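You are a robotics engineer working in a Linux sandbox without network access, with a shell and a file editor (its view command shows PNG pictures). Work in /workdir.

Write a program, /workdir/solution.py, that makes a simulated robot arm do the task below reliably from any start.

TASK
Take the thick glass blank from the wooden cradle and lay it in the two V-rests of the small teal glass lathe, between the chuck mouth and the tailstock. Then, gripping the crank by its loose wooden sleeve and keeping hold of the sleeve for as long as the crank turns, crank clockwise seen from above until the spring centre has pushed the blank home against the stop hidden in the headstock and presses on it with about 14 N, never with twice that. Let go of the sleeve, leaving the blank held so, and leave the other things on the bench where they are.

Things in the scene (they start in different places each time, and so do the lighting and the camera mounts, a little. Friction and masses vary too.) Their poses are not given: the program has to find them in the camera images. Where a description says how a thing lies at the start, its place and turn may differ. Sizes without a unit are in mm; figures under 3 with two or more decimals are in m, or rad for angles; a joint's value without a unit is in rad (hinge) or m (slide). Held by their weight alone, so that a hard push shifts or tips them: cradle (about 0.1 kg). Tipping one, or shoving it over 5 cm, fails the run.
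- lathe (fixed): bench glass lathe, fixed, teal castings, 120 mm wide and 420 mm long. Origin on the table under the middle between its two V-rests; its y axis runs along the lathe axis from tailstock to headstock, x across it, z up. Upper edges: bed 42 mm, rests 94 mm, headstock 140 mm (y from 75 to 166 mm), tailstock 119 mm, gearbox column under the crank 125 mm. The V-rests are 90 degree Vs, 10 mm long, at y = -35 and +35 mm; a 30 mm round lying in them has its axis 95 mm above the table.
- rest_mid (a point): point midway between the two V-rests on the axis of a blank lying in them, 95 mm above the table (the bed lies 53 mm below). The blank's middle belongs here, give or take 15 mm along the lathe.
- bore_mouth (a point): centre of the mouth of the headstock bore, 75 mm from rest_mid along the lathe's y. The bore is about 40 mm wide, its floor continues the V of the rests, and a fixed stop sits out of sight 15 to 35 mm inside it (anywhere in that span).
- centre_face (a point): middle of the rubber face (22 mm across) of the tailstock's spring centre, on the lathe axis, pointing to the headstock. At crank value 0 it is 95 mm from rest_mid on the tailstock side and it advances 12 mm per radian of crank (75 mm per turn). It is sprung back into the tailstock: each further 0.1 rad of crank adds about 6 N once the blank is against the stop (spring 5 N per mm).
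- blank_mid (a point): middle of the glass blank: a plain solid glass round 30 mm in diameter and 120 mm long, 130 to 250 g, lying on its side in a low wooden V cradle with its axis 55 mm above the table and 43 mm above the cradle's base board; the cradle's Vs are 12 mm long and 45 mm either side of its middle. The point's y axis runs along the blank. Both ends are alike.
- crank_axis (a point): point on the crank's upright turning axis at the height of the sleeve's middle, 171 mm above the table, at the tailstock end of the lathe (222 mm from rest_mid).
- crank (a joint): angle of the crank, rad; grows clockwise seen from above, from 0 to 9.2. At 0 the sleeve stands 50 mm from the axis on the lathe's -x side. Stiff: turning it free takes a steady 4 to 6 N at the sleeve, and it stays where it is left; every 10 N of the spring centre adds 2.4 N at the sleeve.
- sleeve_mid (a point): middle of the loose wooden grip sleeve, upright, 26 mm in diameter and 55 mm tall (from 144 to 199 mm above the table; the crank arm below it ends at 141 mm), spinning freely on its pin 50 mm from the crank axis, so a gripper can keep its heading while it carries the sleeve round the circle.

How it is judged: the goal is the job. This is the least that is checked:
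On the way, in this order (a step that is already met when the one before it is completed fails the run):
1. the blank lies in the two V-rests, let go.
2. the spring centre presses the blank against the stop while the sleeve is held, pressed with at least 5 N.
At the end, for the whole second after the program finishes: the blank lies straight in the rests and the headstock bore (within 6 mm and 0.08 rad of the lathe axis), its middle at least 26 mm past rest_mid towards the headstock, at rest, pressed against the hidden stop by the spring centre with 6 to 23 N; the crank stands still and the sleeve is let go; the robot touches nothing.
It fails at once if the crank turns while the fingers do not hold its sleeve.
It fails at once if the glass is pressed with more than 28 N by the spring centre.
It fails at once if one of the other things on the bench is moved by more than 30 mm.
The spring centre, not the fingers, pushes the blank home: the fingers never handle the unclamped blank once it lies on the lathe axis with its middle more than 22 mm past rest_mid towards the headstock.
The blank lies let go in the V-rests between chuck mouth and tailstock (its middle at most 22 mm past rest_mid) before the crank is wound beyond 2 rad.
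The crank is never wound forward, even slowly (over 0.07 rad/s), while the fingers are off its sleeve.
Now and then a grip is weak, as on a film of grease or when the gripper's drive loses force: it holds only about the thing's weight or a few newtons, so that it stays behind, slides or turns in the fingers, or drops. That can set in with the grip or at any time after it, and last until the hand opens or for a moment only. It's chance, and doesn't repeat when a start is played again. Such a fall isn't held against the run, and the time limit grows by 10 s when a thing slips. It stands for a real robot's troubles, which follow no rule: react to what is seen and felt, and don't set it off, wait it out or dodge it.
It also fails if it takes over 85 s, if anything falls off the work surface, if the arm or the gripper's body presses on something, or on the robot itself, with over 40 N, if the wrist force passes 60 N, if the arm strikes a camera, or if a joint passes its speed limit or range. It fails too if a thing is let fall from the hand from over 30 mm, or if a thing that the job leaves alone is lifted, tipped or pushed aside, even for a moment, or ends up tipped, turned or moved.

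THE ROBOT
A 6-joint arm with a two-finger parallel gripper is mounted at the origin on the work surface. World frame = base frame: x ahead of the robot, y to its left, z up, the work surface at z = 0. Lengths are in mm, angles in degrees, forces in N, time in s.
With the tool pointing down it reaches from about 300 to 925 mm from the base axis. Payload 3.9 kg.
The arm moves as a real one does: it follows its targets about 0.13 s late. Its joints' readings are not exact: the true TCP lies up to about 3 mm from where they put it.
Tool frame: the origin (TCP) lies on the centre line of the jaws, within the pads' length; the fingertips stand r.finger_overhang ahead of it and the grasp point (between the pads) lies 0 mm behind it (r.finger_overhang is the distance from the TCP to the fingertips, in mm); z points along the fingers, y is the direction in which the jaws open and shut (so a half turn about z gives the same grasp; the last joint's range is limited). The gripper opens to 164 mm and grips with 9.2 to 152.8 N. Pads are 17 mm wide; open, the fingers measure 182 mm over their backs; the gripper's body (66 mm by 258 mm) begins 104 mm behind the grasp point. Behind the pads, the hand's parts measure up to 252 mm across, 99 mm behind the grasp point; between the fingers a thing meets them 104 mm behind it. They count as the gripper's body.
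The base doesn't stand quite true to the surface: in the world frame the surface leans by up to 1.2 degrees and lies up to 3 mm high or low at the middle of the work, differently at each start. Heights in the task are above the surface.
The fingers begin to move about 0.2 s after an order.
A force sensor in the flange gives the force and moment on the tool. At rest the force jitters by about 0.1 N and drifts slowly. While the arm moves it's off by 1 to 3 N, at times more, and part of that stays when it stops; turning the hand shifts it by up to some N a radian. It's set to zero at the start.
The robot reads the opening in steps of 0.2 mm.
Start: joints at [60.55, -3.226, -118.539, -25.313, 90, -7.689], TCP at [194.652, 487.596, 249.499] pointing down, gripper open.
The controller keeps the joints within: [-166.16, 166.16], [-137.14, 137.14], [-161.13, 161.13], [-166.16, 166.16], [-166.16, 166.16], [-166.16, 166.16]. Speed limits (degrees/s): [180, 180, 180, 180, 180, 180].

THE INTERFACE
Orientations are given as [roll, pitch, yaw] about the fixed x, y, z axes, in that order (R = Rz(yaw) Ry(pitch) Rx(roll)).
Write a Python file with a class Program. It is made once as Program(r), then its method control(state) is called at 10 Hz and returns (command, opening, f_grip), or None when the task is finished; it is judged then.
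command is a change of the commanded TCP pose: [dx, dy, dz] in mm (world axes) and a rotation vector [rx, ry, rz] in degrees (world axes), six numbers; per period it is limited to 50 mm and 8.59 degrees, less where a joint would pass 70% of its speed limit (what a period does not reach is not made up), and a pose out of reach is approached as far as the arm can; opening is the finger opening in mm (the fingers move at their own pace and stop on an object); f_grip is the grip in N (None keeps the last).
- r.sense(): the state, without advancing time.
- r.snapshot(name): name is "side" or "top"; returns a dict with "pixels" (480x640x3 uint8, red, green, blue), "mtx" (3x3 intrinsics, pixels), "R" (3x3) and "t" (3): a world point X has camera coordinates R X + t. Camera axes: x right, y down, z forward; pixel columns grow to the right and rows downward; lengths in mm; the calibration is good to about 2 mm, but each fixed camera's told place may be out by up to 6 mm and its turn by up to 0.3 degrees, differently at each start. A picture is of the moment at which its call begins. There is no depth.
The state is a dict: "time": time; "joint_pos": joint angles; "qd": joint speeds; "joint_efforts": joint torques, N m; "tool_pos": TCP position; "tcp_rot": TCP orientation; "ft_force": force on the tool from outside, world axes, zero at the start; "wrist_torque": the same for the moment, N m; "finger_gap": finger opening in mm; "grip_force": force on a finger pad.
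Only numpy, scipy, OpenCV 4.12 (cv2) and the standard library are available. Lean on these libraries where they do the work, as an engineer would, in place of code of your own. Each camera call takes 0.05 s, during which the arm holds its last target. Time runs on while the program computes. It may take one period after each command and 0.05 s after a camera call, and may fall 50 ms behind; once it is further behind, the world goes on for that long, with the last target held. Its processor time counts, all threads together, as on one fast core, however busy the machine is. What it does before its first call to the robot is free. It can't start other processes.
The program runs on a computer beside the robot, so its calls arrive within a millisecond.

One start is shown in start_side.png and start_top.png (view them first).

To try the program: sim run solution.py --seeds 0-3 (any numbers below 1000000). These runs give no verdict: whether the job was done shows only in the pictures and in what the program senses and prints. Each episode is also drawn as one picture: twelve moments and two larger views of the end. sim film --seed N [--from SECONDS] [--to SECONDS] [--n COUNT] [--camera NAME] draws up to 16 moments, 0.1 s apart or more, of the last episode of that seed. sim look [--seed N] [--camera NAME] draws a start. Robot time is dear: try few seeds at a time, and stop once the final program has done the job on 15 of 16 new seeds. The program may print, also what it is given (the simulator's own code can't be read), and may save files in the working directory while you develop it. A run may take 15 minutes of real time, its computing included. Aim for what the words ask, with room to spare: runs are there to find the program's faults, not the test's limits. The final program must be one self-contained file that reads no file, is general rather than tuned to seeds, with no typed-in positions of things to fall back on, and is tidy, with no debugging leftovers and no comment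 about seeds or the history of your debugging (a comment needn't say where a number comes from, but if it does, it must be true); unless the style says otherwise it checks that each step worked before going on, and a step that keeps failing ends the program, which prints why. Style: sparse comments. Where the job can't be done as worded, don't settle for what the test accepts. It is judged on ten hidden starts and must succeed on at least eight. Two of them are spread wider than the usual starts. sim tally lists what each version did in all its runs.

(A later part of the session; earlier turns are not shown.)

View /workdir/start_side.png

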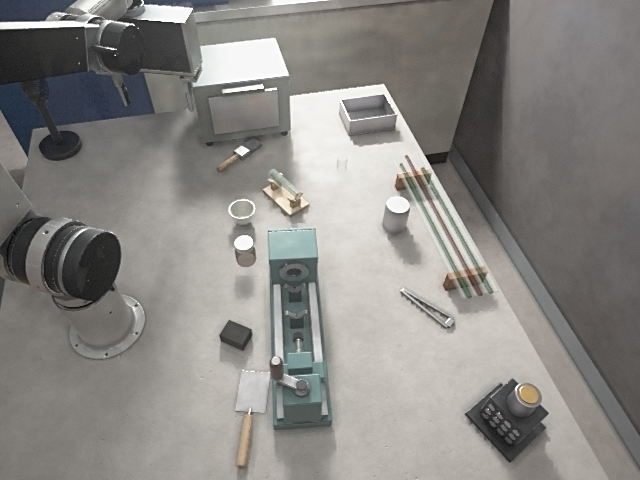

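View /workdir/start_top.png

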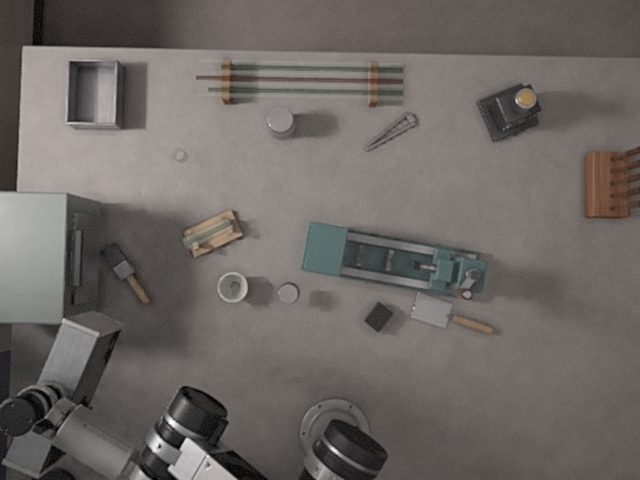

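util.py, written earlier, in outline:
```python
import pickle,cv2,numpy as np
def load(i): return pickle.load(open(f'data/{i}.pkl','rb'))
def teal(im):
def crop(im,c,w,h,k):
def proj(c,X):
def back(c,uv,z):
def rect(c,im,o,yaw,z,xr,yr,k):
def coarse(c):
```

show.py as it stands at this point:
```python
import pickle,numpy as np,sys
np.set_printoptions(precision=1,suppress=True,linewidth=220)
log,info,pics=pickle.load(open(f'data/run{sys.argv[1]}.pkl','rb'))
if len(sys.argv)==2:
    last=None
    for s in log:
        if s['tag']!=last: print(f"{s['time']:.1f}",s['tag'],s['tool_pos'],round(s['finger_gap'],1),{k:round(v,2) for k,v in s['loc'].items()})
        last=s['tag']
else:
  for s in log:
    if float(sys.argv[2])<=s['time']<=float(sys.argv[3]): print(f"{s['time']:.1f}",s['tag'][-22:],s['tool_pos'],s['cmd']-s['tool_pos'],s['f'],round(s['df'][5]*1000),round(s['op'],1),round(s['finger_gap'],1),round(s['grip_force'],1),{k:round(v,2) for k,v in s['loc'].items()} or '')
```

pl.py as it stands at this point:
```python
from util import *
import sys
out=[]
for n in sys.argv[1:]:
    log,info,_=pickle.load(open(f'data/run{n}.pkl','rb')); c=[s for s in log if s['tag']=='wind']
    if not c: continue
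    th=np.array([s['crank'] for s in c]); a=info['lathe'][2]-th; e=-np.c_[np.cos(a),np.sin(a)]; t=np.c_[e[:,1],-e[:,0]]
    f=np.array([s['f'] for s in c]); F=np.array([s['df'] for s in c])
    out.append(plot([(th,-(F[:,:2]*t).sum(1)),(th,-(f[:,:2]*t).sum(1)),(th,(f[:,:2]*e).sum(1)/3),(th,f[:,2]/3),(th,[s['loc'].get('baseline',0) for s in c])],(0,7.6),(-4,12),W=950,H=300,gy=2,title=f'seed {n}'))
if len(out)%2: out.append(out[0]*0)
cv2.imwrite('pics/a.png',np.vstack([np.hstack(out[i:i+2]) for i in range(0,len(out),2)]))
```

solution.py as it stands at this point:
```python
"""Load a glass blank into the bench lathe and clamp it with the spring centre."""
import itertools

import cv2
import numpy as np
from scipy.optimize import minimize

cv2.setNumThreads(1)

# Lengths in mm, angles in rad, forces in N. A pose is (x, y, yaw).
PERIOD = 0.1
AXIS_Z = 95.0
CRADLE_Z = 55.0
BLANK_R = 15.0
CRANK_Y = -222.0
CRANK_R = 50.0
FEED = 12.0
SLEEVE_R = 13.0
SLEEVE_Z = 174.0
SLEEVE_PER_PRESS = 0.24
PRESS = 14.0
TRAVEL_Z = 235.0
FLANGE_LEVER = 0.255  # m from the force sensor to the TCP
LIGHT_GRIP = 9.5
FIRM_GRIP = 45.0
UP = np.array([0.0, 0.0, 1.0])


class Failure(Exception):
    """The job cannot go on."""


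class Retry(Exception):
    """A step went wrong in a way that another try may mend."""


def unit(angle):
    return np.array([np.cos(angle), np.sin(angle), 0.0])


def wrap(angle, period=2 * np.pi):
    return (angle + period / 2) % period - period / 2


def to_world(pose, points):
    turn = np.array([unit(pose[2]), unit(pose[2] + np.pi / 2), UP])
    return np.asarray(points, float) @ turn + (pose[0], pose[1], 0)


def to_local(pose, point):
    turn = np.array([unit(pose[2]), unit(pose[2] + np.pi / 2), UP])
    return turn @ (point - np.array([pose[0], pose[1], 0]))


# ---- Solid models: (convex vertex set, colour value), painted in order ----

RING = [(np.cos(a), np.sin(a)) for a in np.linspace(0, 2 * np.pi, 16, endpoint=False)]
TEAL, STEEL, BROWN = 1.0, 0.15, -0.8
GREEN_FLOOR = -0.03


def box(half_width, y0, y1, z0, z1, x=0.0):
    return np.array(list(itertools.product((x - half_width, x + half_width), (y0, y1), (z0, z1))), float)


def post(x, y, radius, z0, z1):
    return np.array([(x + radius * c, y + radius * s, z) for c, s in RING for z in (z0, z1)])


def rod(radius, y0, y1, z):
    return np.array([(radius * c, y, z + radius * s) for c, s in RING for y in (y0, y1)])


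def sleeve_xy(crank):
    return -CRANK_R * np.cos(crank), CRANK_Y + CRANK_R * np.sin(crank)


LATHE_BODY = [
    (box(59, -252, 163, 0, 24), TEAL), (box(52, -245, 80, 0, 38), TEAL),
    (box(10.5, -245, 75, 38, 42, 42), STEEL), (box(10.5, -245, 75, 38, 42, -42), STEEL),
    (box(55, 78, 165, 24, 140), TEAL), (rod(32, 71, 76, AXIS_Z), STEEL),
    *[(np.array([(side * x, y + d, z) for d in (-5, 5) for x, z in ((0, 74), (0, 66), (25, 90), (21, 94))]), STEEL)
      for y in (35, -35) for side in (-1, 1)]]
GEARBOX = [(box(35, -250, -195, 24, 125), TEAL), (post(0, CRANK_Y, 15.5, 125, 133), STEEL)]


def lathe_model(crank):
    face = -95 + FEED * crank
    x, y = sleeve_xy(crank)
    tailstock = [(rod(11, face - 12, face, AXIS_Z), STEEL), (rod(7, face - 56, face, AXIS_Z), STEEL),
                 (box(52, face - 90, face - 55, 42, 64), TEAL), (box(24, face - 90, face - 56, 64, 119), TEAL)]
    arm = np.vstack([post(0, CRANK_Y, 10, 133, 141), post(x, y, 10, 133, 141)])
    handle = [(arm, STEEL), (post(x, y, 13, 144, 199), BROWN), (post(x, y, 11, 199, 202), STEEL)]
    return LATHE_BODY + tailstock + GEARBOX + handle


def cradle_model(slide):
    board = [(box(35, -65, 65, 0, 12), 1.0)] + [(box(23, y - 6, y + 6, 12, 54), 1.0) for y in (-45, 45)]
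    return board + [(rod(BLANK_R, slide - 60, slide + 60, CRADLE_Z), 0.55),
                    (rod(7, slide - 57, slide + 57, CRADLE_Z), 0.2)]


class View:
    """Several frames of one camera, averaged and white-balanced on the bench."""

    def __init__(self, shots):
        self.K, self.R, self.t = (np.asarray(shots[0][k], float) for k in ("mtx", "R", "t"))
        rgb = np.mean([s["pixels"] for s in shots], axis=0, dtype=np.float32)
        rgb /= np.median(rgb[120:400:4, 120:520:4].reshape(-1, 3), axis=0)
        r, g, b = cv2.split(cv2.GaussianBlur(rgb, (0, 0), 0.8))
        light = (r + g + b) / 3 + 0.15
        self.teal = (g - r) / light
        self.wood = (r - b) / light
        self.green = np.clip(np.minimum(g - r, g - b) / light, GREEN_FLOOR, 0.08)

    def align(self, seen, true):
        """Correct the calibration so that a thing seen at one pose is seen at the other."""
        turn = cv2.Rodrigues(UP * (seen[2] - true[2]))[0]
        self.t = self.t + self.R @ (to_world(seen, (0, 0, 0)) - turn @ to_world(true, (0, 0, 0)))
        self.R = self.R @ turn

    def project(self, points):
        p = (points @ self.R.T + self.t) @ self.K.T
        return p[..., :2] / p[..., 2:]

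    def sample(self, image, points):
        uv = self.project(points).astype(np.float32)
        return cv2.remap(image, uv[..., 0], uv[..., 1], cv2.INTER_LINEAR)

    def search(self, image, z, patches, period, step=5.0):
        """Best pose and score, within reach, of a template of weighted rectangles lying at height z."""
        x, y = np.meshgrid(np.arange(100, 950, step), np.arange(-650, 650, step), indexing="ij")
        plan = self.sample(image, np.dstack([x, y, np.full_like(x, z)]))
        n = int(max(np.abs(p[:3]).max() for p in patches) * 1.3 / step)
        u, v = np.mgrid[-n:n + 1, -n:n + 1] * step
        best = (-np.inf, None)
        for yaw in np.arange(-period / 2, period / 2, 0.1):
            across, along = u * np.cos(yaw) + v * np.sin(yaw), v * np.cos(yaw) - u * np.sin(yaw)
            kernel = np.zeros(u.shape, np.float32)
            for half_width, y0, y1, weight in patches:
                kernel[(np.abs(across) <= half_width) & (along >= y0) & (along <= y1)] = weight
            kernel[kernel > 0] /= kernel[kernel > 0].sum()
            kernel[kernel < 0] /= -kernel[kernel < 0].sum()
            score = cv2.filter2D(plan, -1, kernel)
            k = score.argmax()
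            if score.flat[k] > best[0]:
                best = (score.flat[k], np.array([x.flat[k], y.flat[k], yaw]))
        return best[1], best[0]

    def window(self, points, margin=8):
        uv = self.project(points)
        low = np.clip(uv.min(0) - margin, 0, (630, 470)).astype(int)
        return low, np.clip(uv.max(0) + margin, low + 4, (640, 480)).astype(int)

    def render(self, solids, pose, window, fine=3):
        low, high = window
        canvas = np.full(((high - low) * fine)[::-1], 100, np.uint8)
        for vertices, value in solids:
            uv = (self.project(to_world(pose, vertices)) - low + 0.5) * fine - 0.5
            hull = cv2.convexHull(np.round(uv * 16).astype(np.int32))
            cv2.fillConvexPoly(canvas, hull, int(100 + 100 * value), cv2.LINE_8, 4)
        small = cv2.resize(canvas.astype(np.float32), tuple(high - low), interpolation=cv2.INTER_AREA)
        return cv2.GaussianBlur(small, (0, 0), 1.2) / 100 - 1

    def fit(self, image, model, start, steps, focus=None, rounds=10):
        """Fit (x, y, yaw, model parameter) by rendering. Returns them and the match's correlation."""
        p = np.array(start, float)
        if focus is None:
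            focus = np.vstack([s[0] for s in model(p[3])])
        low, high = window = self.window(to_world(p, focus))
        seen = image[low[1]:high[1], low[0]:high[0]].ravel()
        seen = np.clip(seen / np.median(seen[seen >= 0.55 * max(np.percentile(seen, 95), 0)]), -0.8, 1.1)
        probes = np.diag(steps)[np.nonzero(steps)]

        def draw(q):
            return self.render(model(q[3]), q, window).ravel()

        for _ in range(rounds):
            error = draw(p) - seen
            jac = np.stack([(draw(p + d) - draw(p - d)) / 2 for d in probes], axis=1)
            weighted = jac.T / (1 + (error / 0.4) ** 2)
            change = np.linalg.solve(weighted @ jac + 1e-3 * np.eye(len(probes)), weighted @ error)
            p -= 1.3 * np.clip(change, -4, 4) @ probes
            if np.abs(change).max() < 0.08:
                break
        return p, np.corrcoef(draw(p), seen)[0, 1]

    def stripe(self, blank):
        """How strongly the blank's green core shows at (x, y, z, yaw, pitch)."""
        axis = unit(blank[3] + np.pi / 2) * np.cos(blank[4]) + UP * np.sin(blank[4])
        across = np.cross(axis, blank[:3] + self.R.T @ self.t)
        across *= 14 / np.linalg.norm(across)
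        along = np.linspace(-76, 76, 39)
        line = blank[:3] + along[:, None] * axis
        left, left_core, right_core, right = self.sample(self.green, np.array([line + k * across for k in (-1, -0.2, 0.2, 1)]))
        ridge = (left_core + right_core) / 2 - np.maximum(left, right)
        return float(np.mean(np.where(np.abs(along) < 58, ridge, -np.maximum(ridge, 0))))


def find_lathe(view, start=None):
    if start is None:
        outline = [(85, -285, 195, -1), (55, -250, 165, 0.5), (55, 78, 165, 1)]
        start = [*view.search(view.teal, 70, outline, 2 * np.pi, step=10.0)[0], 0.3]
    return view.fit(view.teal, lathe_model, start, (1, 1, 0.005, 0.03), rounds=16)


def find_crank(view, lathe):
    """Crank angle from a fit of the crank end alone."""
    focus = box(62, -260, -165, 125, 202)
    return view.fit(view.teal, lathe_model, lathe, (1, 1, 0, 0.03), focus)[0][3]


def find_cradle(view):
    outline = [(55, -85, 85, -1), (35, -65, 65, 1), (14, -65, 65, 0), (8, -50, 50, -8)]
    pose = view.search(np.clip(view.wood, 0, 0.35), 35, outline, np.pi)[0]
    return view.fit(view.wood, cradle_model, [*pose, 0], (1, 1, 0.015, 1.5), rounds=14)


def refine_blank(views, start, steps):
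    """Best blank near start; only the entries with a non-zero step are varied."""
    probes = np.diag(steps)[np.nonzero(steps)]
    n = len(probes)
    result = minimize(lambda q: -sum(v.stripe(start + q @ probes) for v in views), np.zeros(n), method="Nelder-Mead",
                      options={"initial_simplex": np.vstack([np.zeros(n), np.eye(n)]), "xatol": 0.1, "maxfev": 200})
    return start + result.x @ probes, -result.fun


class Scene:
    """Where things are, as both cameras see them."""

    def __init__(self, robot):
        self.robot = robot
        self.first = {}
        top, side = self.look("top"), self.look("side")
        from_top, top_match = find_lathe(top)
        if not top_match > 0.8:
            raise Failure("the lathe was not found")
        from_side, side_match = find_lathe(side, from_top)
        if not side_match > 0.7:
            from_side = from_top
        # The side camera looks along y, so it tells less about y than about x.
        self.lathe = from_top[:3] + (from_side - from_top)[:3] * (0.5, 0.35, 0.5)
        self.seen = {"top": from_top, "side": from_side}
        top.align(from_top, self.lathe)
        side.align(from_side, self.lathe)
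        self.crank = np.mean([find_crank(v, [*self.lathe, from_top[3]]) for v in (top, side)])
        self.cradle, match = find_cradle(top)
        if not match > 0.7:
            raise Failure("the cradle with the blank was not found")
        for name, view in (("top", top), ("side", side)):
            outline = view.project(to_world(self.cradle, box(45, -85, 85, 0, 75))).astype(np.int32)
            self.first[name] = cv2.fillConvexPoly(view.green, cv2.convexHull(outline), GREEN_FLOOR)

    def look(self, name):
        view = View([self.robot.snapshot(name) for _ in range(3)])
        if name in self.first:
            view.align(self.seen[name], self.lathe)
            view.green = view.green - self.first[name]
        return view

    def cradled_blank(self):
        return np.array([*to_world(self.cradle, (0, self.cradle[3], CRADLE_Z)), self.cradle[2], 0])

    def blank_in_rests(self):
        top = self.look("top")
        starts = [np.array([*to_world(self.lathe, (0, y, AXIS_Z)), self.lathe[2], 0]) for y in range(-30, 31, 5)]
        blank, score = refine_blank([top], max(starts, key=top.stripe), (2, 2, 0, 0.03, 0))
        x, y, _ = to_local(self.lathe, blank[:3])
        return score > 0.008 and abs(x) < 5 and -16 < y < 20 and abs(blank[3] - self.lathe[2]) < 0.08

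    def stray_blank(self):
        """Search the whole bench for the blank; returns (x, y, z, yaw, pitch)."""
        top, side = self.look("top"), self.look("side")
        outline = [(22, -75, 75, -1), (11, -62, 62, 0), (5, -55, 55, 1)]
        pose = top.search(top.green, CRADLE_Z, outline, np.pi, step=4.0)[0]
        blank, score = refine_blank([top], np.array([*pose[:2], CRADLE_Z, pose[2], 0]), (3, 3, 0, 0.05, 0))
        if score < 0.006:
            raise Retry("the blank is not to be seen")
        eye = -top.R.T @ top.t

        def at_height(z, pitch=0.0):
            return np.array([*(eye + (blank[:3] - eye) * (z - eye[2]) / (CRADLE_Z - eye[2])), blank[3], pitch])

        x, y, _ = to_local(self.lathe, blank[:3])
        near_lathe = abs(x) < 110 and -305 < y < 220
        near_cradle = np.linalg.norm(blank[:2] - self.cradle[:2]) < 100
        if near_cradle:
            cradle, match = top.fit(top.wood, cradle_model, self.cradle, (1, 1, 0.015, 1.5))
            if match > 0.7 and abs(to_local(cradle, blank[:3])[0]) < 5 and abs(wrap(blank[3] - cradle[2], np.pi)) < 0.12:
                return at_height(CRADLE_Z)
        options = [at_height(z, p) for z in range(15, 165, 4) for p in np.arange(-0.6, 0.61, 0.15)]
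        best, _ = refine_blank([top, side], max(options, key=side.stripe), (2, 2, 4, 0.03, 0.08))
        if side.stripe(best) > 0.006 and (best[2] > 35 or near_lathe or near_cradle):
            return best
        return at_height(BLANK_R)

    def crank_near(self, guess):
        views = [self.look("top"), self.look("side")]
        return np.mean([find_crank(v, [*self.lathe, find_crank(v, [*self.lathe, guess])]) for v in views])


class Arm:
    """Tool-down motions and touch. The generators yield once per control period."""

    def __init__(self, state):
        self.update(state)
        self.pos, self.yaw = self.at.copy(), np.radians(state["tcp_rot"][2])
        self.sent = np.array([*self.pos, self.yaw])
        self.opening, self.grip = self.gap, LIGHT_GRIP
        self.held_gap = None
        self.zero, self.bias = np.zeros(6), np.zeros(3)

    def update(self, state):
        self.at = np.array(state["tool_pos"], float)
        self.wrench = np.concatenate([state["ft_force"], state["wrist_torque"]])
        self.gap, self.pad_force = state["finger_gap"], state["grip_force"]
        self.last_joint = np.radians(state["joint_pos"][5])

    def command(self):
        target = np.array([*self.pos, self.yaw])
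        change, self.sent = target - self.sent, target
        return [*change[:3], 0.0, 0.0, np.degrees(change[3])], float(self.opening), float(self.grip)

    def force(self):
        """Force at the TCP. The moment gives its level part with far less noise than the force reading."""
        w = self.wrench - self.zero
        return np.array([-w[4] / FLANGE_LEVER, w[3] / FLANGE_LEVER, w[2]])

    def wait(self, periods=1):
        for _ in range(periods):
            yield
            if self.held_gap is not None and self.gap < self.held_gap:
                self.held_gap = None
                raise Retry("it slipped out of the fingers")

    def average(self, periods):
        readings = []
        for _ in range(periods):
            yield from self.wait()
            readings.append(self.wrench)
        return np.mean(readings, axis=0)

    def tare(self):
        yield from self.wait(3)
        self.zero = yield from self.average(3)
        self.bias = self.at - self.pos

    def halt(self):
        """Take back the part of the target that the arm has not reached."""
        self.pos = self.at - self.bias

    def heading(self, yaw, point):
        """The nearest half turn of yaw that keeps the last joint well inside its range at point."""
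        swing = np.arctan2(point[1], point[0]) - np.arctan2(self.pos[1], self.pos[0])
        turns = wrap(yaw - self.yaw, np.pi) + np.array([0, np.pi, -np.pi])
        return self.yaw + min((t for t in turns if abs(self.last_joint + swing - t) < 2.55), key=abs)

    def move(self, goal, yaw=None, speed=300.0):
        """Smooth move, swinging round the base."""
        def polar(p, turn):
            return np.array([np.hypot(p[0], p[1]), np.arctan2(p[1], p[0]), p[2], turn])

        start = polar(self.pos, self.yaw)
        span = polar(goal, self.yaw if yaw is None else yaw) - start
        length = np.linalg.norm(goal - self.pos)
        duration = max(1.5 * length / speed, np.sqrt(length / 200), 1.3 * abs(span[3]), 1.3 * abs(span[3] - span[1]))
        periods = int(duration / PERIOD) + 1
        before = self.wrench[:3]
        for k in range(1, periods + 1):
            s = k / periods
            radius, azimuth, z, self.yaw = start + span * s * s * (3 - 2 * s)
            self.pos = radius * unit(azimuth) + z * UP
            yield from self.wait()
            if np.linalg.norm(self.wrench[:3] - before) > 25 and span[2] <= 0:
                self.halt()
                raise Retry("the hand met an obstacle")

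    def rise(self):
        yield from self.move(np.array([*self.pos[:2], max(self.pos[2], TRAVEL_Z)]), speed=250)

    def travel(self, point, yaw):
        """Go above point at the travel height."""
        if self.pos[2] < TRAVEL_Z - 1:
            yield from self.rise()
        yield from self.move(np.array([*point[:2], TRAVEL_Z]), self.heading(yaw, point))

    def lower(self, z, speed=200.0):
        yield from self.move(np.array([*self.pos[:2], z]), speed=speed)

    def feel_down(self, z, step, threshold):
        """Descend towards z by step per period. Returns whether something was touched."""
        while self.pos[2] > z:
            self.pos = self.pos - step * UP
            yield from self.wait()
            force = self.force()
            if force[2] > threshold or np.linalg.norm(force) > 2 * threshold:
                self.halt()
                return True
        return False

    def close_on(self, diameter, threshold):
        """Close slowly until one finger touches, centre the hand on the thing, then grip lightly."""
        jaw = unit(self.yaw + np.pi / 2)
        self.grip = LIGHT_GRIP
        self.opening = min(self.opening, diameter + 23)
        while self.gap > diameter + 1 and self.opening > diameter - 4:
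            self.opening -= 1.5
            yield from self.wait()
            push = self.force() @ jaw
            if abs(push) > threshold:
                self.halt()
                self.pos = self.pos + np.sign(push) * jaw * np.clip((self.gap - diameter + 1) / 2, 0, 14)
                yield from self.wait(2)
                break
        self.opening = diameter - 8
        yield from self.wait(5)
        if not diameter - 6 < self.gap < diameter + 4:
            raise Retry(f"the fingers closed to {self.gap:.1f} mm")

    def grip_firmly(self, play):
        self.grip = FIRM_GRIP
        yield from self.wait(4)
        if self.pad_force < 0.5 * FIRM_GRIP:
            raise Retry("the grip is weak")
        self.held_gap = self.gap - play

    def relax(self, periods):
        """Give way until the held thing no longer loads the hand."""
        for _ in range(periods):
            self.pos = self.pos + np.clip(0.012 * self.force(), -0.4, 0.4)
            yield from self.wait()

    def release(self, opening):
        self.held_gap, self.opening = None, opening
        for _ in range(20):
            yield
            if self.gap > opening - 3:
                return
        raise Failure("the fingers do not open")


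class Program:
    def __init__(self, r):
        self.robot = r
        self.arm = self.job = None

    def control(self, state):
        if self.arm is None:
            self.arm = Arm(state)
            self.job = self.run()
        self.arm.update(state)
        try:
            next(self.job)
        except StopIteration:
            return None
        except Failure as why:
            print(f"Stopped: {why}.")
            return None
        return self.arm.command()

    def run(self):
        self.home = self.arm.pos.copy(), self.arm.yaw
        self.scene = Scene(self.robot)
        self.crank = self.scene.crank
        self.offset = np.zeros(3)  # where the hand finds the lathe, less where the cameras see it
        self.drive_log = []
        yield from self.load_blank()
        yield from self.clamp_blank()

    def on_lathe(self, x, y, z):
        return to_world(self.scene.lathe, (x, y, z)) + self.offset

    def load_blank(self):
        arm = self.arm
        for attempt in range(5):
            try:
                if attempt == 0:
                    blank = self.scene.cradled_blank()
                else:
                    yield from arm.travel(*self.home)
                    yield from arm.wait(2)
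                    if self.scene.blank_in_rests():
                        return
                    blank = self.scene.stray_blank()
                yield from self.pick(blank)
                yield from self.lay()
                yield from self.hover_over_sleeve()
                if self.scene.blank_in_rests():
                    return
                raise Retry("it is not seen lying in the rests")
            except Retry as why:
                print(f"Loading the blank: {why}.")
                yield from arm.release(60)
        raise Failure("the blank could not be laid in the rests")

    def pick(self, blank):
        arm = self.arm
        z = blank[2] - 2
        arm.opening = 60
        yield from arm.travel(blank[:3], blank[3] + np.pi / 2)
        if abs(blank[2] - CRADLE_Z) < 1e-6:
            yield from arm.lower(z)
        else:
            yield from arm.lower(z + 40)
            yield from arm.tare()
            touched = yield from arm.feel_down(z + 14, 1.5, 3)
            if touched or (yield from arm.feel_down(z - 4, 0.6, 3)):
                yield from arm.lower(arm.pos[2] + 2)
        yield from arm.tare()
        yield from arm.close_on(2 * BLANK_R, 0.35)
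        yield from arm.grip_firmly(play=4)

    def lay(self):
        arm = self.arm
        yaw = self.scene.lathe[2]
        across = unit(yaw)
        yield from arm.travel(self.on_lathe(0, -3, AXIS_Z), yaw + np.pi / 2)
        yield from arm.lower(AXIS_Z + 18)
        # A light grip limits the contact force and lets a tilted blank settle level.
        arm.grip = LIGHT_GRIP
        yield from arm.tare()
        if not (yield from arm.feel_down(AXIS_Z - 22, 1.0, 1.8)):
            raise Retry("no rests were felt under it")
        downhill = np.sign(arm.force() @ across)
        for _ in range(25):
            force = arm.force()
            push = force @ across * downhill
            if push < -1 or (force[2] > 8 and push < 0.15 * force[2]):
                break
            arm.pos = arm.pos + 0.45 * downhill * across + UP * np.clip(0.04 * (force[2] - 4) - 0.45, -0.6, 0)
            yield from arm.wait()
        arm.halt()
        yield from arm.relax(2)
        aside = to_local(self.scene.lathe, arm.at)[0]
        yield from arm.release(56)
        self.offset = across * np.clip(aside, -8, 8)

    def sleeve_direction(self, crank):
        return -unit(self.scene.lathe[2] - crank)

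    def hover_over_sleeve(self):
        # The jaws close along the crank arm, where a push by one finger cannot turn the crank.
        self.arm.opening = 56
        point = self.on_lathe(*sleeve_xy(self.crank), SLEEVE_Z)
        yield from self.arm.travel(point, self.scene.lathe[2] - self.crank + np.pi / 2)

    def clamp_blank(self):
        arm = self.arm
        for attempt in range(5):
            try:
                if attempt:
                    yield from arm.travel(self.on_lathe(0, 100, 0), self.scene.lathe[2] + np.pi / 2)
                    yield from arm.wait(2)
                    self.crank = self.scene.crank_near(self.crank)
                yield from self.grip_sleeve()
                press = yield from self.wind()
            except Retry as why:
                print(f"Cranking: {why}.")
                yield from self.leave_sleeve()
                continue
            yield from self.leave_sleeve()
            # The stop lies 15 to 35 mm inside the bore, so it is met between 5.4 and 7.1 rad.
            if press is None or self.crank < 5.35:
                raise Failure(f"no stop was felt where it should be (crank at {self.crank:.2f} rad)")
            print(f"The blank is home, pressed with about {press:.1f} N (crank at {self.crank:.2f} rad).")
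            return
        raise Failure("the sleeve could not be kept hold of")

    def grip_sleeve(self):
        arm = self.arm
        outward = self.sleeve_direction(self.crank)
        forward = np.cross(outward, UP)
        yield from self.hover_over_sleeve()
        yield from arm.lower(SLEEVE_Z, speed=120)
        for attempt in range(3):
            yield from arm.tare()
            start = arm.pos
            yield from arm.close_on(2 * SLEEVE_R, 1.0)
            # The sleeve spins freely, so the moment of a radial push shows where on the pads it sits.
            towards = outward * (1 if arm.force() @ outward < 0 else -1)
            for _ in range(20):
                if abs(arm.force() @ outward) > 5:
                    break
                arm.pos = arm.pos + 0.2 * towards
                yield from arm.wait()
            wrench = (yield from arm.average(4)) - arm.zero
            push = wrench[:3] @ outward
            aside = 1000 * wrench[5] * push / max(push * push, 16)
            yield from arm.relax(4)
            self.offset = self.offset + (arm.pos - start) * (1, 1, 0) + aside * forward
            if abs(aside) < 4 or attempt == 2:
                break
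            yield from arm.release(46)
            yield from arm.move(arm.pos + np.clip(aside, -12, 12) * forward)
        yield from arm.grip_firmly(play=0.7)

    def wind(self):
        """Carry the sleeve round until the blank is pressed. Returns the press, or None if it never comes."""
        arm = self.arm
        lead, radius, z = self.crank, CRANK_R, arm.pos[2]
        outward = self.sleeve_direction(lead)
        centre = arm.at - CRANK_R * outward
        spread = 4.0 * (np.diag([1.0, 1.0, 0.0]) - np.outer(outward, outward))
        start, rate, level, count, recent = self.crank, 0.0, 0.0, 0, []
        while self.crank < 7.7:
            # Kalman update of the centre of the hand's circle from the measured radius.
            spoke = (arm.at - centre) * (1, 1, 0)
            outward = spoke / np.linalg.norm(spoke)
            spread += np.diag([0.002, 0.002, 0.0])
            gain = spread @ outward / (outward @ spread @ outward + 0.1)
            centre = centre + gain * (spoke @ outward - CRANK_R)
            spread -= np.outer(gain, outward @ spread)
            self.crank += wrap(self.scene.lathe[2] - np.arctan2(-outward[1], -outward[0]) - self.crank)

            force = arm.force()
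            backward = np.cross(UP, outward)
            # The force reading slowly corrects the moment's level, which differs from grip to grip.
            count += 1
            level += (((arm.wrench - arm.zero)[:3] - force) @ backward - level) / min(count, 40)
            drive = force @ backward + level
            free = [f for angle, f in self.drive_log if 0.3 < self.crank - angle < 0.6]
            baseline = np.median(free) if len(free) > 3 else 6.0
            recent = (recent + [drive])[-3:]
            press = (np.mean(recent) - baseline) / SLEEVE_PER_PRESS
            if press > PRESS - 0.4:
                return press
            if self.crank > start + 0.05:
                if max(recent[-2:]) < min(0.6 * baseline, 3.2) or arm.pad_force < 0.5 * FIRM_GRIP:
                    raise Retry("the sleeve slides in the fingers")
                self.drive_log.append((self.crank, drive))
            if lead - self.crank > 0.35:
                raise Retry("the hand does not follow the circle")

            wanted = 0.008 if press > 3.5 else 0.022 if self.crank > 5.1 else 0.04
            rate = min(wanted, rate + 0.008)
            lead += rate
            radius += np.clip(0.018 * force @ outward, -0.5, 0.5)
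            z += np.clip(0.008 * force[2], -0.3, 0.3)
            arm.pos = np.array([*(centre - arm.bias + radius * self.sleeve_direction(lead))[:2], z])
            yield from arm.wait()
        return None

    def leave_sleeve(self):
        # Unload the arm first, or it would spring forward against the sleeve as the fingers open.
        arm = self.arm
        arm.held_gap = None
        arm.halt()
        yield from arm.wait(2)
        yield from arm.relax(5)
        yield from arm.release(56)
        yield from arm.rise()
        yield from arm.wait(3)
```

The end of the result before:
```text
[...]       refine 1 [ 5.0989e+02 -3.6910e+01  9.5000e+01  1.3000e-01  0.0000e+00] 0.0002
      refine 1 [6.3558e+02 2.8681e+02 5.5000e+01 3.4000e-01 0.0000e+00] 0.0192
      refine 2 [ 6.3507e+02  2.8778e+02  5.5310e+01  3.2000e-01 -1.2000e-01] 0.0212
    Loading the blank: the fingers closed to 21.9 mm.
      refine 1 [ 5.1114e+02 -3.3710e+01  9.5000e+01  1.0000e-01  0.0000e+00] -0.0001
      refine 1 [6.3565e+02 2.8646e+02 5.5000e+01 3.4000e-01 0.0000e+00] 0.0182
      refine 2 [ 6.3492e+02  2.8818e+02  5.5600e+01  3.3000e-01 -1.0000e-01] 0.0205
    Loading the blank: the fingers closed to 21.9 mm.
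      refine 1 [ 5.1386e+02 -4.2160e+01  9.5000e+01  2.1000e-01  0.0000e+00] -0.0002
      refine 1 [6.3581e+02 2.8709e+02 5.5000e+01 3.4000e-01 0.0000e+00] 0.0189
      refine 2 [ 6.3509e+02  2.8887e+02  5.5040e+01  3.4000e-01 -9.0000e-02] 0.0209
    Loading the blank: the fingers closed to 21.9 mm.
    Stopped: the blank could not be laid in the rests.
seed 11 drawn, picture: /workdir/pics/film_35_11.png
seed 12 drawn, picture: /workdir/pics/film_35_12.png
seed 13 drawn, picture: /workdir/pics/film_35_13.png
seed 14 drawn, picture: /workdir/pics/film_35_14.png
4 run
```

```bash
cd /workdir; cat > shots.py <<'E'
from util import *
import sys
rows=[]
for n in sys.argv[1:]:
    log,info,sh=pickle.load(open(f'data/run{n}.pkl','rb'))
    k=[i for i,x in enumerate(sh) if x[0]=='side' and x[1]>3]
    if not k: continue
    k=k[0]; rows.append(np.hstack([cv2.resize(sh[k-1][2]['pixels'][60:400,100:560],None,fx=2,fy=2),cv2.resize(sh[k][2]['pixels'][90:430,60:520],None,fx=2,fy=2)])[...,::-1])
cv2.imwrite('pics/a.png',np.vstack(rows))
E
python3 shots.py 11 13 14; python3 show.py 11 | sed -n 7,22p;python3 show.py 12; python3 show.py 13 14.5 17;  python3 show.py 14 | sed -n 7,22p
```

View /workdir/pics/a.png

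View /workdir/pics/film_35_13.png

```text
6.6 lay/travel/rise/move [419.9 290.   53.3] 29.1 {}
7.7 lay/travel/move [420.4 290.3 226.9] 29.1 {}
9.7 release [ 413.8 -106.6  236.5] 22.4 {}
10.2 travel/move [ 408.  -115.7  235.6] 57.5 {}
13.4  [198.6 485.1 235.3] 59.9 {}
13.6 pick/travel/move [194.9 487.4 235.4] 59.9 {}
17.5 pick/lower/move [ 258.3 -152.8  235.8] 59.9 {}
18.9 pick/tare [ 270.4 -164.    82.6] 59.9 {}
19.2 pick/tare/average [ 272.4 -164.9   79.5] 59.9 {}
19.5 pick/feel_down [ 272.5 -164.8   79.4] 59.9 {}
24.2 pick/tare [ 285.8 -172.9   49. ] 59.9 {}
24.5 pick/tare/average [ 286.  -173.    48.4] 59.9 {}
24.8 pick/close_on [ 286.  -173.    48.4] 59.9 {}
27.0 release [ 286.  -173.    48.4] 21.9 {}
27.5 travel/rise/move [ 286.  -173.    48.4] 57.5 {}
28.9 travel/move [ 281.1 -168.4  257.5] 59.9 {}
0.0 pick/travel/move [194.4 487.2 249. ] 164.1 {}
2.2 pick/lower/move [439.5 307.7 236.3] 59.9 {}
3.6 pick/tare [443.1 301.8  58.5] 59.9 {}
3.9 pick/tare/average [443.6 302.   53.8] 59.9 {}
4.2 pick/close_on [443.6 301.9  53.6] 59.9 {}
6.2 pick/grip_firmly [446.2 299.1  53.3] 29.7 {}
6.6 lay/travel/rise/move [446.3 299.1  53.3] 29.1 {}
7.7 lay/travel/move [446.7 299.3 227. ] 29.1 {}
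9.3 lay/lower/move [573.7  50.3 235.7] 29.1 {}
9.8 release [576.2  43.8 196.3] 22.4 {}
10.3 travel/rise/move [575.6  43.6 174.9] 57.5 {}
10.9 travel/move [575.6  43.6 226.9] 59.9 {}
13.9  [198.5 486.5 235.6] 59.9 {}
14.1 pick/travel/move [194.9 487.5 235.5] 59.9 {}
17.7 pick/lower/move [572.2  26.9 235.5] 59.9 {}
18.6 pick/tare [572.6  22.7 131.6] 59.9 {}
18.9 pick/tare/average [572.9  22.5 124.8] 59.9 {}
19.2 pick/feel_down [572.8  22.5 124.5] 59.9 {}
23.9 pick/tare [572.7  22.5  80.7] 59.9 {}
24.2 pick/tare/average [572.7  22.5  80. ] 59.9 {}
24.5 pick/close_on [572.7  22.5  80. ] 59.9 {}
26.7 pick/grip_firmly [574.8  22.3  79.9] 28.9 {}
27.1 lay/travel/rise/move [574.9  22.3  79.9] 28.2 {}
28.1 lay/travel/move [575.5  22.2 227. ] 28.2 {}
28.5 lay/lower/move [575.3  38.  235.8] 28.2 {}
29.5 lay/tare [575.4  43.5 120. ] 28.2 {}
29.8 lay/tare/average [575.7  43.5 113.9] 28.9 {}
30.1 lay/feel_down [575.5  43.6 113.6] 28.9 {}
33.5 lay [575.8  43.6  81. ] 28.9 {}
34.0 lay/relax [577.4  43.5  79.3] 28.9 {}
34.2 lay/release [577.4  43.5  79.1] 28.9 {'aside': 2.15}
34.7 hover_over_sleeve/travel/rise/move [576.9  43.5  78.9] 55.6 {}
35.7 hover_over_sleeve/travel/move [577.   43.5 226.7] 56.0 {}
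36.8 grip_sleeve/hover_over_sleeve/travel/move [ 515.5 -140.2  235.5] 56.0 {}
37.1 grip_sleeve/lower/move [ 511.3 -147.8  235.5] 56.0 {}
37.9 grip_sleeve/tare [ 510.9 -147.9  179.3] 56.0 {}
7.5 lay/travel/rise/move [590.2 291.   53.3] 29.1 {}
8.6 lay/travel/move [590.8 291.3 227.6] 29.1 {}
9.7 release [559.3  85.5 236.2] 22.4 {}
10.2 travel/move [547.2  55.5 235.6] 57.5 {}
13.0  [199.  486.4 235.8] 59.9 {}
13.2 pick/travel/move [194.9 487.6 235.6] 59.9 {}
16.4 pick/lower/move [635.9 301.7 235.3] 59.9 {}
17.8 pick/tare [639.6 297.8  58.5] 59.9 {}
18.1 pick/tare/average [640.1 297.9  53.9] 59.9 {}
18.4 pick/feel_down [640.  297.8  53.6] 59.9 {}
20.8 pick/lower/move [640.  297.8  23.8] 60.1 {}
21.0 pick/tare [640.  297.9  23.9] 60.1 {}
21.3 pick/tare/average [639.5 297.7  25. ] 59.9 {}
21.6 pick/close_on [639.5 297.7  25.3] 59.9 {}
23.8 release [639.9 297.8  25.6] 21.9 {}
24.3 travel/rise/move [639.9 297.8  25.7] 57.5 {}
```

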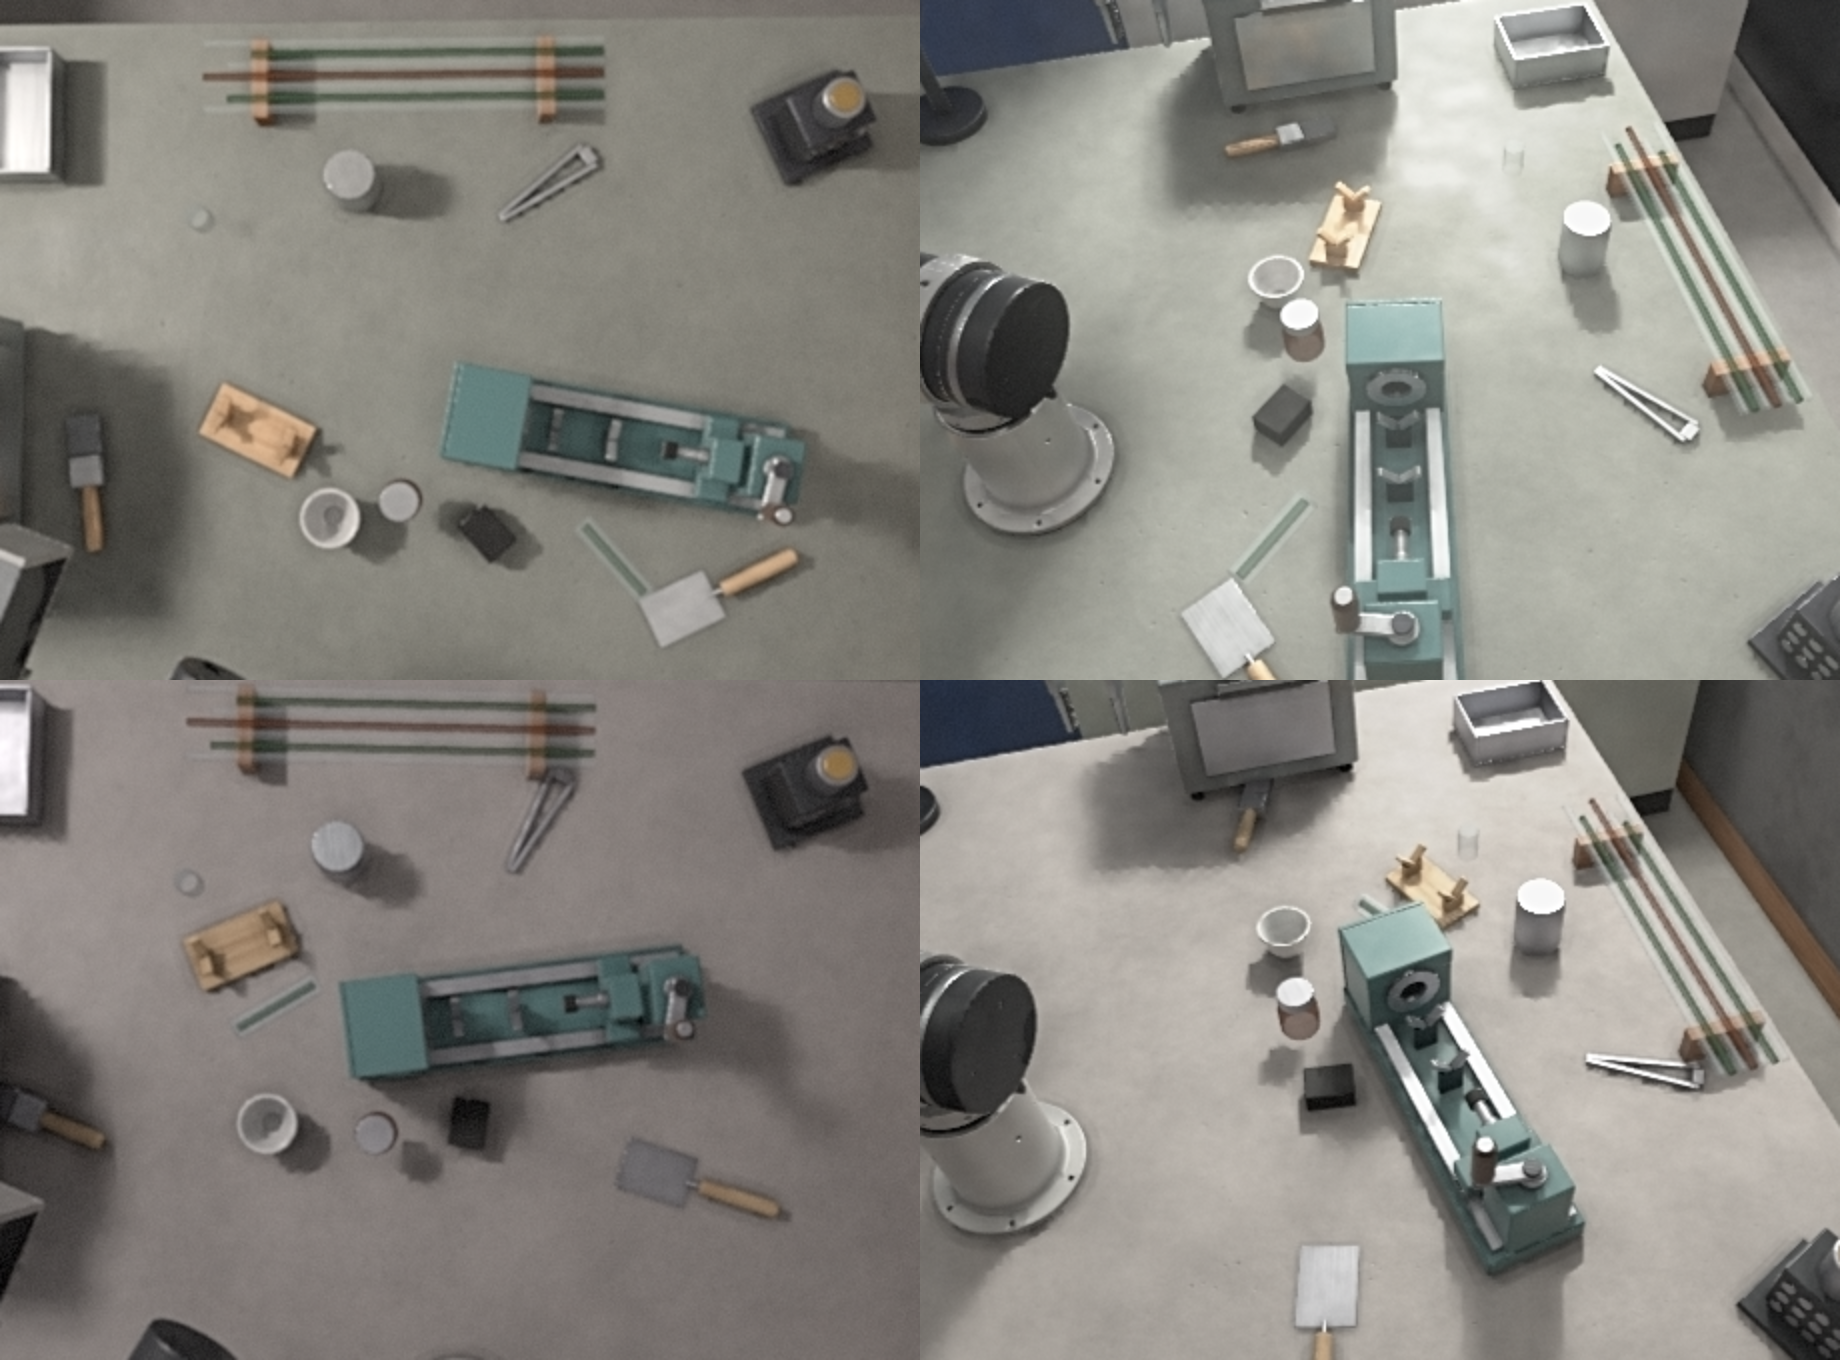

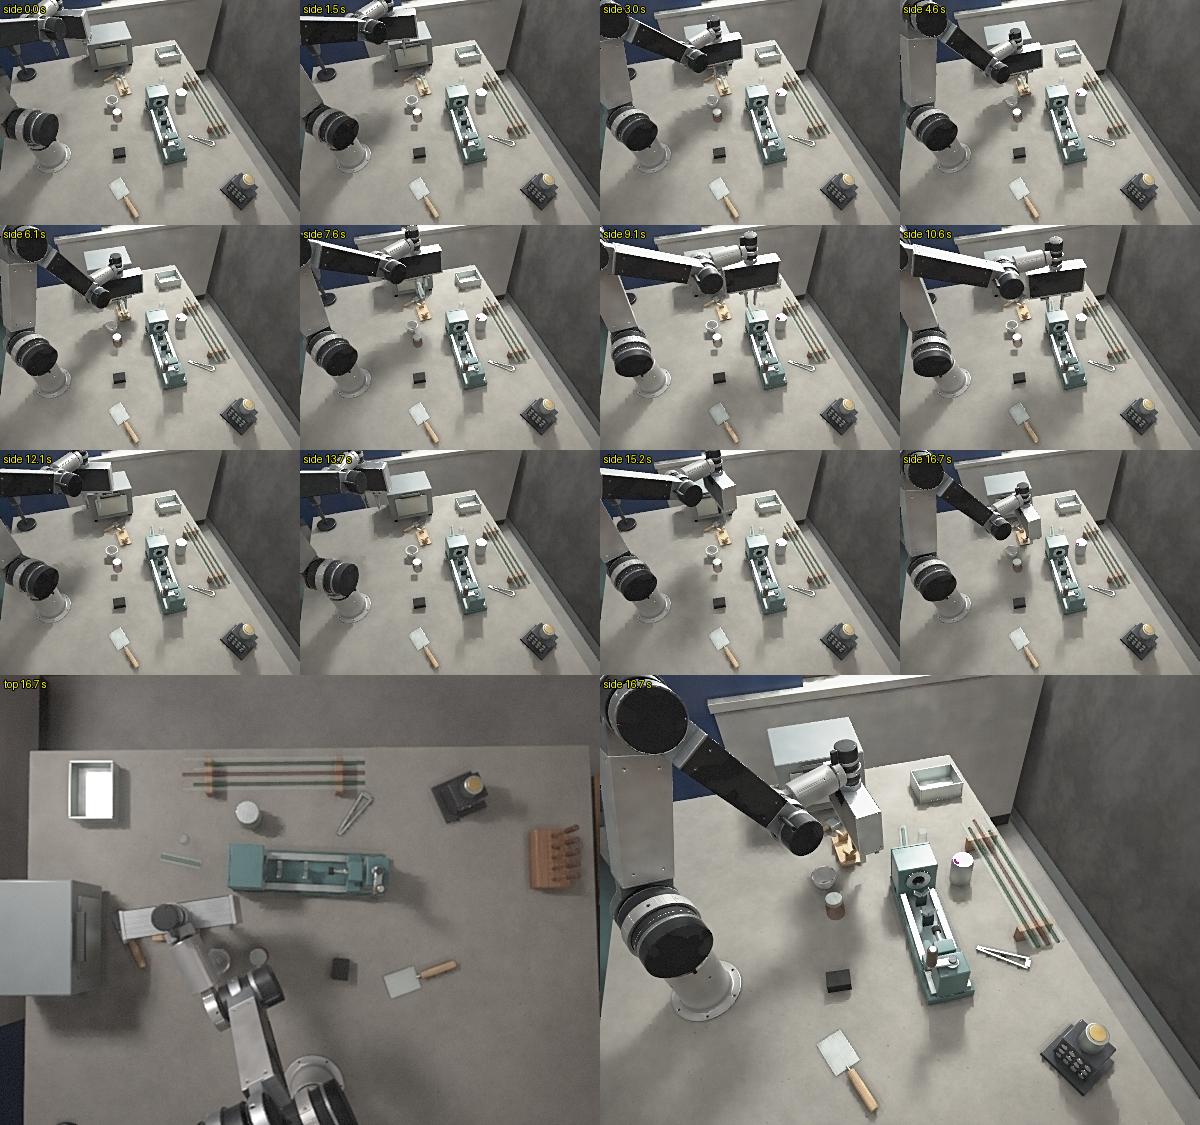

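```bash
cd /workdir; python3 - <<'E'
s=open('solution.py').read()
def rep(a,b):
    global s
    assert s.count(a)==1,a
    s=s.replace(a,b)
rep("GREEN_FLOOR = -0.03\n","")
rep("GREEN_FLOOR, 0.08)","-0.02, 0.08)")
rep("self.first[name] = cv2.fillConvexPoly(view.green, cv2.convexHull(outline), GREEN_FLOOR)",
    "other_green = cv2.fillConvexPoly(np.maximum(view.green, 0), cv2.convexHull(outline), 0)\n            self.other_green[name] = cv2.dilate(other_green, np.ones((3, 3)))")
rep("self.first = {}","self.other_green = {}")
rep("if name in self.first:","if name in self.other_green:")
rep("view.green - self.first[name]","view.green - self.other_green[name]")
rep("ridge = (left_core + right_core) / 2 - np.maximum(left, right)","ridge = (left_core + right_core) / 2 - np.maximum(np.maximum(left, right), -0.005)")
a=s.index("    def stray_blank"); b=s.index("    def crank_near")
s=s[:a]+'''    def stray_blank(self):
        """Search the whole bench. Returns the blank and whether it lies in Vs of known height."""
        top, side = self.look("top"), self.look("side")
        outline = [(22, -75, 75, -1), (11, -62, 62, 0), (5, -55, 55, 1)]
        pose = top.search(np.maximum(top.green, 0), CRADLE_Z, outline, np.pi, step=4.0)[0]
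        blank, score = refine_blank([top], np.array([*pose[:2], CRADLE_Z, pose[2], 0]), (3, 3, 0, 0.05, 0))
        if score < MIN_STRIPE:
            raise Retry("the blank is not to be seen")
        eye = -top.R.T @ top.t

        def at_height(z, pitch=0.0):
            return np.array([*(eye + (blank[:3] - eye) * (z - eye[2]) / (CRADLE_Z - eye[2])), blank[3], pitch])

        def lies_in(holder, z):
            x, y, _ = to_local(holder, at_height(z)[:3])
            return abs(x) < 5 and abs(y) < 28 and abs(wrap(blank[3] - holder[2], np.pi)) < 0.12

        if lies_in(self.lathe, AXIS_Z):
            return at_height(AXIS_Z), True
        if np.linalg.norm(blank[:2] - self.cradle[:2]) < 50:
            cradle, match = top.fit(top.wood, cradle_model, self.cradle, (1, 1, 0.015, 1.5))
            if match > 0.7 and lies_in(cradle, CRADLE_Z):
                return at_height(CRADLE_Z), True
        options = [at_height(z, p) for z in range(15, 165, 4) for p in np.arange(-0.6, 0.61, 0.15)]
        best, _ = refine_blank([top, side], max(options, key=side.stripe), (2, 2, 4, 0.03, 0.08))
        if side.stripe(best) > MIN_STRIPE and best[2] > 28:
            return best, False
        return at_height(BLANK_R), False

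    def grasp_point(self, blank):
        """The point nearest the blank's middle at which the open hand clears the lathe."""
        axis = unit(blank[3] + np.pi / 2) * np.cos(blank[4]) + UP * np.sin(blank[4])
        hand = np.array([(x, y, 97) for x in np.linspace(-132, 132, 23) for y in (-37, 0, 37)]
                        + [(x, y, -11) for x in (-36, -27, 27, 36) for y in (-9, 9)])
        solids = np.array([(v.min(0), v.max(0)) for v, _ in lathe_model(self.crank)])
        for shift in (0, 10, -10, 20, -20, 30, -30):
            point = blank[:3] + shift * axis
            probes = to_local(self.lathe, to_world((*point[:2], blank[3]), hand) + point[2] * UP)[:, None]
            inside = (probes[..., :2] > solids[:, 0, :2]).all(-1) & (probes < solids[:, 1]).all(-1)
            if not inside.any() and 340 < np.hypot(*point[:2]) < 900:
                return point
        raise Failure("the blank lies where the hand cannot get at it")

'''+s[b:]
rep("return turn @ (point - np.array([pose[0], pose[1], 0]))","return (points - np.array([pose[0], pose[1], 0])) @ turn.T")
rep("def to_local(pose, point):","def to_local(pose, points):")
rep("return score > 0.008 and","return score > MIN_STRIPE and")
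rep("TRAVEL_Z = 235.0\n","TRAVEL_Z = 235.0\nCARRY_Z = 190.0\n")
rep("FIRM_GRIP = 45.0\n","FIRM_GRIP = 45.0\nMIN_STRIPE = 0.006\n")
a=s.index("    def rise(self)"); b=s.index("    def lower(")
s=s[:a]+'''    def rise(self, z=TRAVEL_Z):
        if self.pos[2] < z - 1:
            yield from self.move(np.array([*self.pos[:2], z]), speed=250)

    def travel(self, point, yaw, z=TRAVEL_Z):
        """Go to height z above point."""
        yield from self.rise(z)
        yield from self.move(np.array([*point[:2], z]), self.heading(yaw, point))

'''+s[b:]
rep("blank = self.scene.cradled_blank()","blank, in_vs = self.scene.cradled_blank(), True")
rep("blank = self.scene.stray_blank()","blank, in_vs = self.scene.stray_blank()")
rep("self.pick(blank)","self.pick(blank, in_vs)")
a=s.index("    def pick("); b=s.index("        yield from arm.tare()\n        yield from arm.close_on(2 * BLANK_R")
s=s[:a]+'''    def pick(self, blank, in_vs):
        arm = self.arm
        point = blank[:3] if in_vs else self.scene.grasp_point(blank)
        z = point[2] - 2
        arm.opening = 60 if in_vs else 54
        yield from arm.travel(point, blank[3] + np.pi / 2)
        if in_vs:
            yield from arm.lower(z)
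        else:
            yield from arm.lower(z + 35)
            yield from arm.tare()
            touched = yield from arm.feel_down(z + 14, 1.2, 3)
            if touched or (yield from arm.feel_down(z - 2, 0.7, 3)):
                yield from arm.lower(arm.pos[2] + 2)
'''+s[b:]
rep('''        yield from arm.travel(self.on_lathe(0, -3, AXIS_Z), yaw + np.pi / 2)
        yield from arm.lower(AXIS_Z + 18)
        # A light grip limits the contact force and lets a tilted blank settle level.
        arm.grip = LIGHT_GRIP
''','''        clear_of_crank = to_local(self.scene.lathe, arm.pos)[1] > -60 and arm.pos[2] < 130
        yield from arm.travel(self.on_lathe(0, -3, AXIS_Z), yaw + np.pi / 2, CARRY_Z if clear_of_crank else TRAVEL_Z)
        # A light grip limits the contact force and lets a tilted blank settle level.
        arm.grip = LIGHT_GRIP
        yield from arm.lower(AXIS_Z + 18, speed=130)
''')
rep('''        arm.halt()
        yield from arm.relax(2)
''','''        arm.halt()
        if arm.force()[2] < 7:
            yield from arm.feel_down(AXIS_Z - 22, 0.6, 7)
        yield from arm.relax(2)
''')
rep('''        self.bias = self.at - self.pos
''','''        self.bias = self.at - self.pos
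        if np.linalg.norm(self.bias) > 6:
            raise Failure("the arm does not reach its target")
''')
open('solution.py','w').write(s)
E
cat > off.py <<'E'
import pickle,sys,numpy as np,solution as S
np.set_printoptions(precision=2,suppress=True)
class R:
    def __init__(s,sh): s.sh=sh; s.i=0
    def snapshot(s,n):
        while s.sh[s.i][0]!=n: s.i+=1
        s.i+=1; return s.sh[s.i-1][2]
rb=S.refine_blank
def f(v,a,b):
    r=rb(v,a,b); print('  refine',len(v),r[0],round(r[1],4)); return r
S.refine_blank=f
for n in sys.argv[1:]:
    log,info,sh=pickle.load(open(f'data/run{n}.pkl','rb')); sc=S.Scene(R(sh)); print(n,sc.blank_in_rests())
    try: b=sc.stray_blank(); print(b,sc.grasp_point(b[0]))
    except Exception as e: print(repr(e))
E
python3 off.py 3 4 5 6 7 8 9 10 11 12 14
```

```text
  refine 1 [581.5  -37.86  95.     0.08   0.  ] 0.0058
3 False
IndexError('list index out of range')
  refine 1 [528.53 -45.63  95.    -0.17   0.  ] 0.0322
4 True
IndexError('list index out of range')
  refine 1 [593.63  59.93  95.    -0.09   0.  ] 0.0138
5 True
IndexError('list index out of range')
  refine 1 [480.88 -28.08  95.    -0.05   0.  ] 0.0095
6 True
IndexError('list index out of range')
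  refine 1 [451.48  25.98  95.    -0.11   0.  ] 0.024
7 True
IndexError('list index out of range')
  refine 1 [547.03  36.84  95.     0.11   0.  ] 0.0111
8 True
IndexError('list index out of range')
  refine 1 [436.81 -94.52  95.     0.11   0.  ] 0.0122
9 True
IndexError('list index out of range')
  refine 1 [502.88  62.11  95.    -0.14   0.  ] -0.0002
10 False
IndexError('list index out of range')
  refine 1 [ 401.46 -144.9    95.     -0.18    0.  ] -0.0112
11 False
  refine 1 [ 259.72 -149.26   55.     -0.85    0.  ] 0.0174
  refine 2 [ 253.34 -156.54   11.86   -0.85   -0.02] 0.0361
Failure('the blank lies where the hand cannot get at it')
  refine 1 [571.04  18.37  95.    -0.1    0.  ] 0.0064
12 False
  refine 1 [576.32  23.05  55.    -0.11   0.  ] 0.0071
(array([571.44,  23.97,  95.  ,  -0.11,   0.  ]), True) [571.44  23.97  95.  ]
  refine 1 [509.96 -48.5   95.     0.15   0.  ] -0.0112
14 False
  refine 1 [511.18 234.93  55.     0.55   0.  ] 0.0147
  refine 2 [511.08 242.67  21.08   0.53  -0.29] 0.0181
(array([513.69, 240.12,  15.  ,   0.55,   0.  ]), False) [513.69 240.12  15.  ]
```

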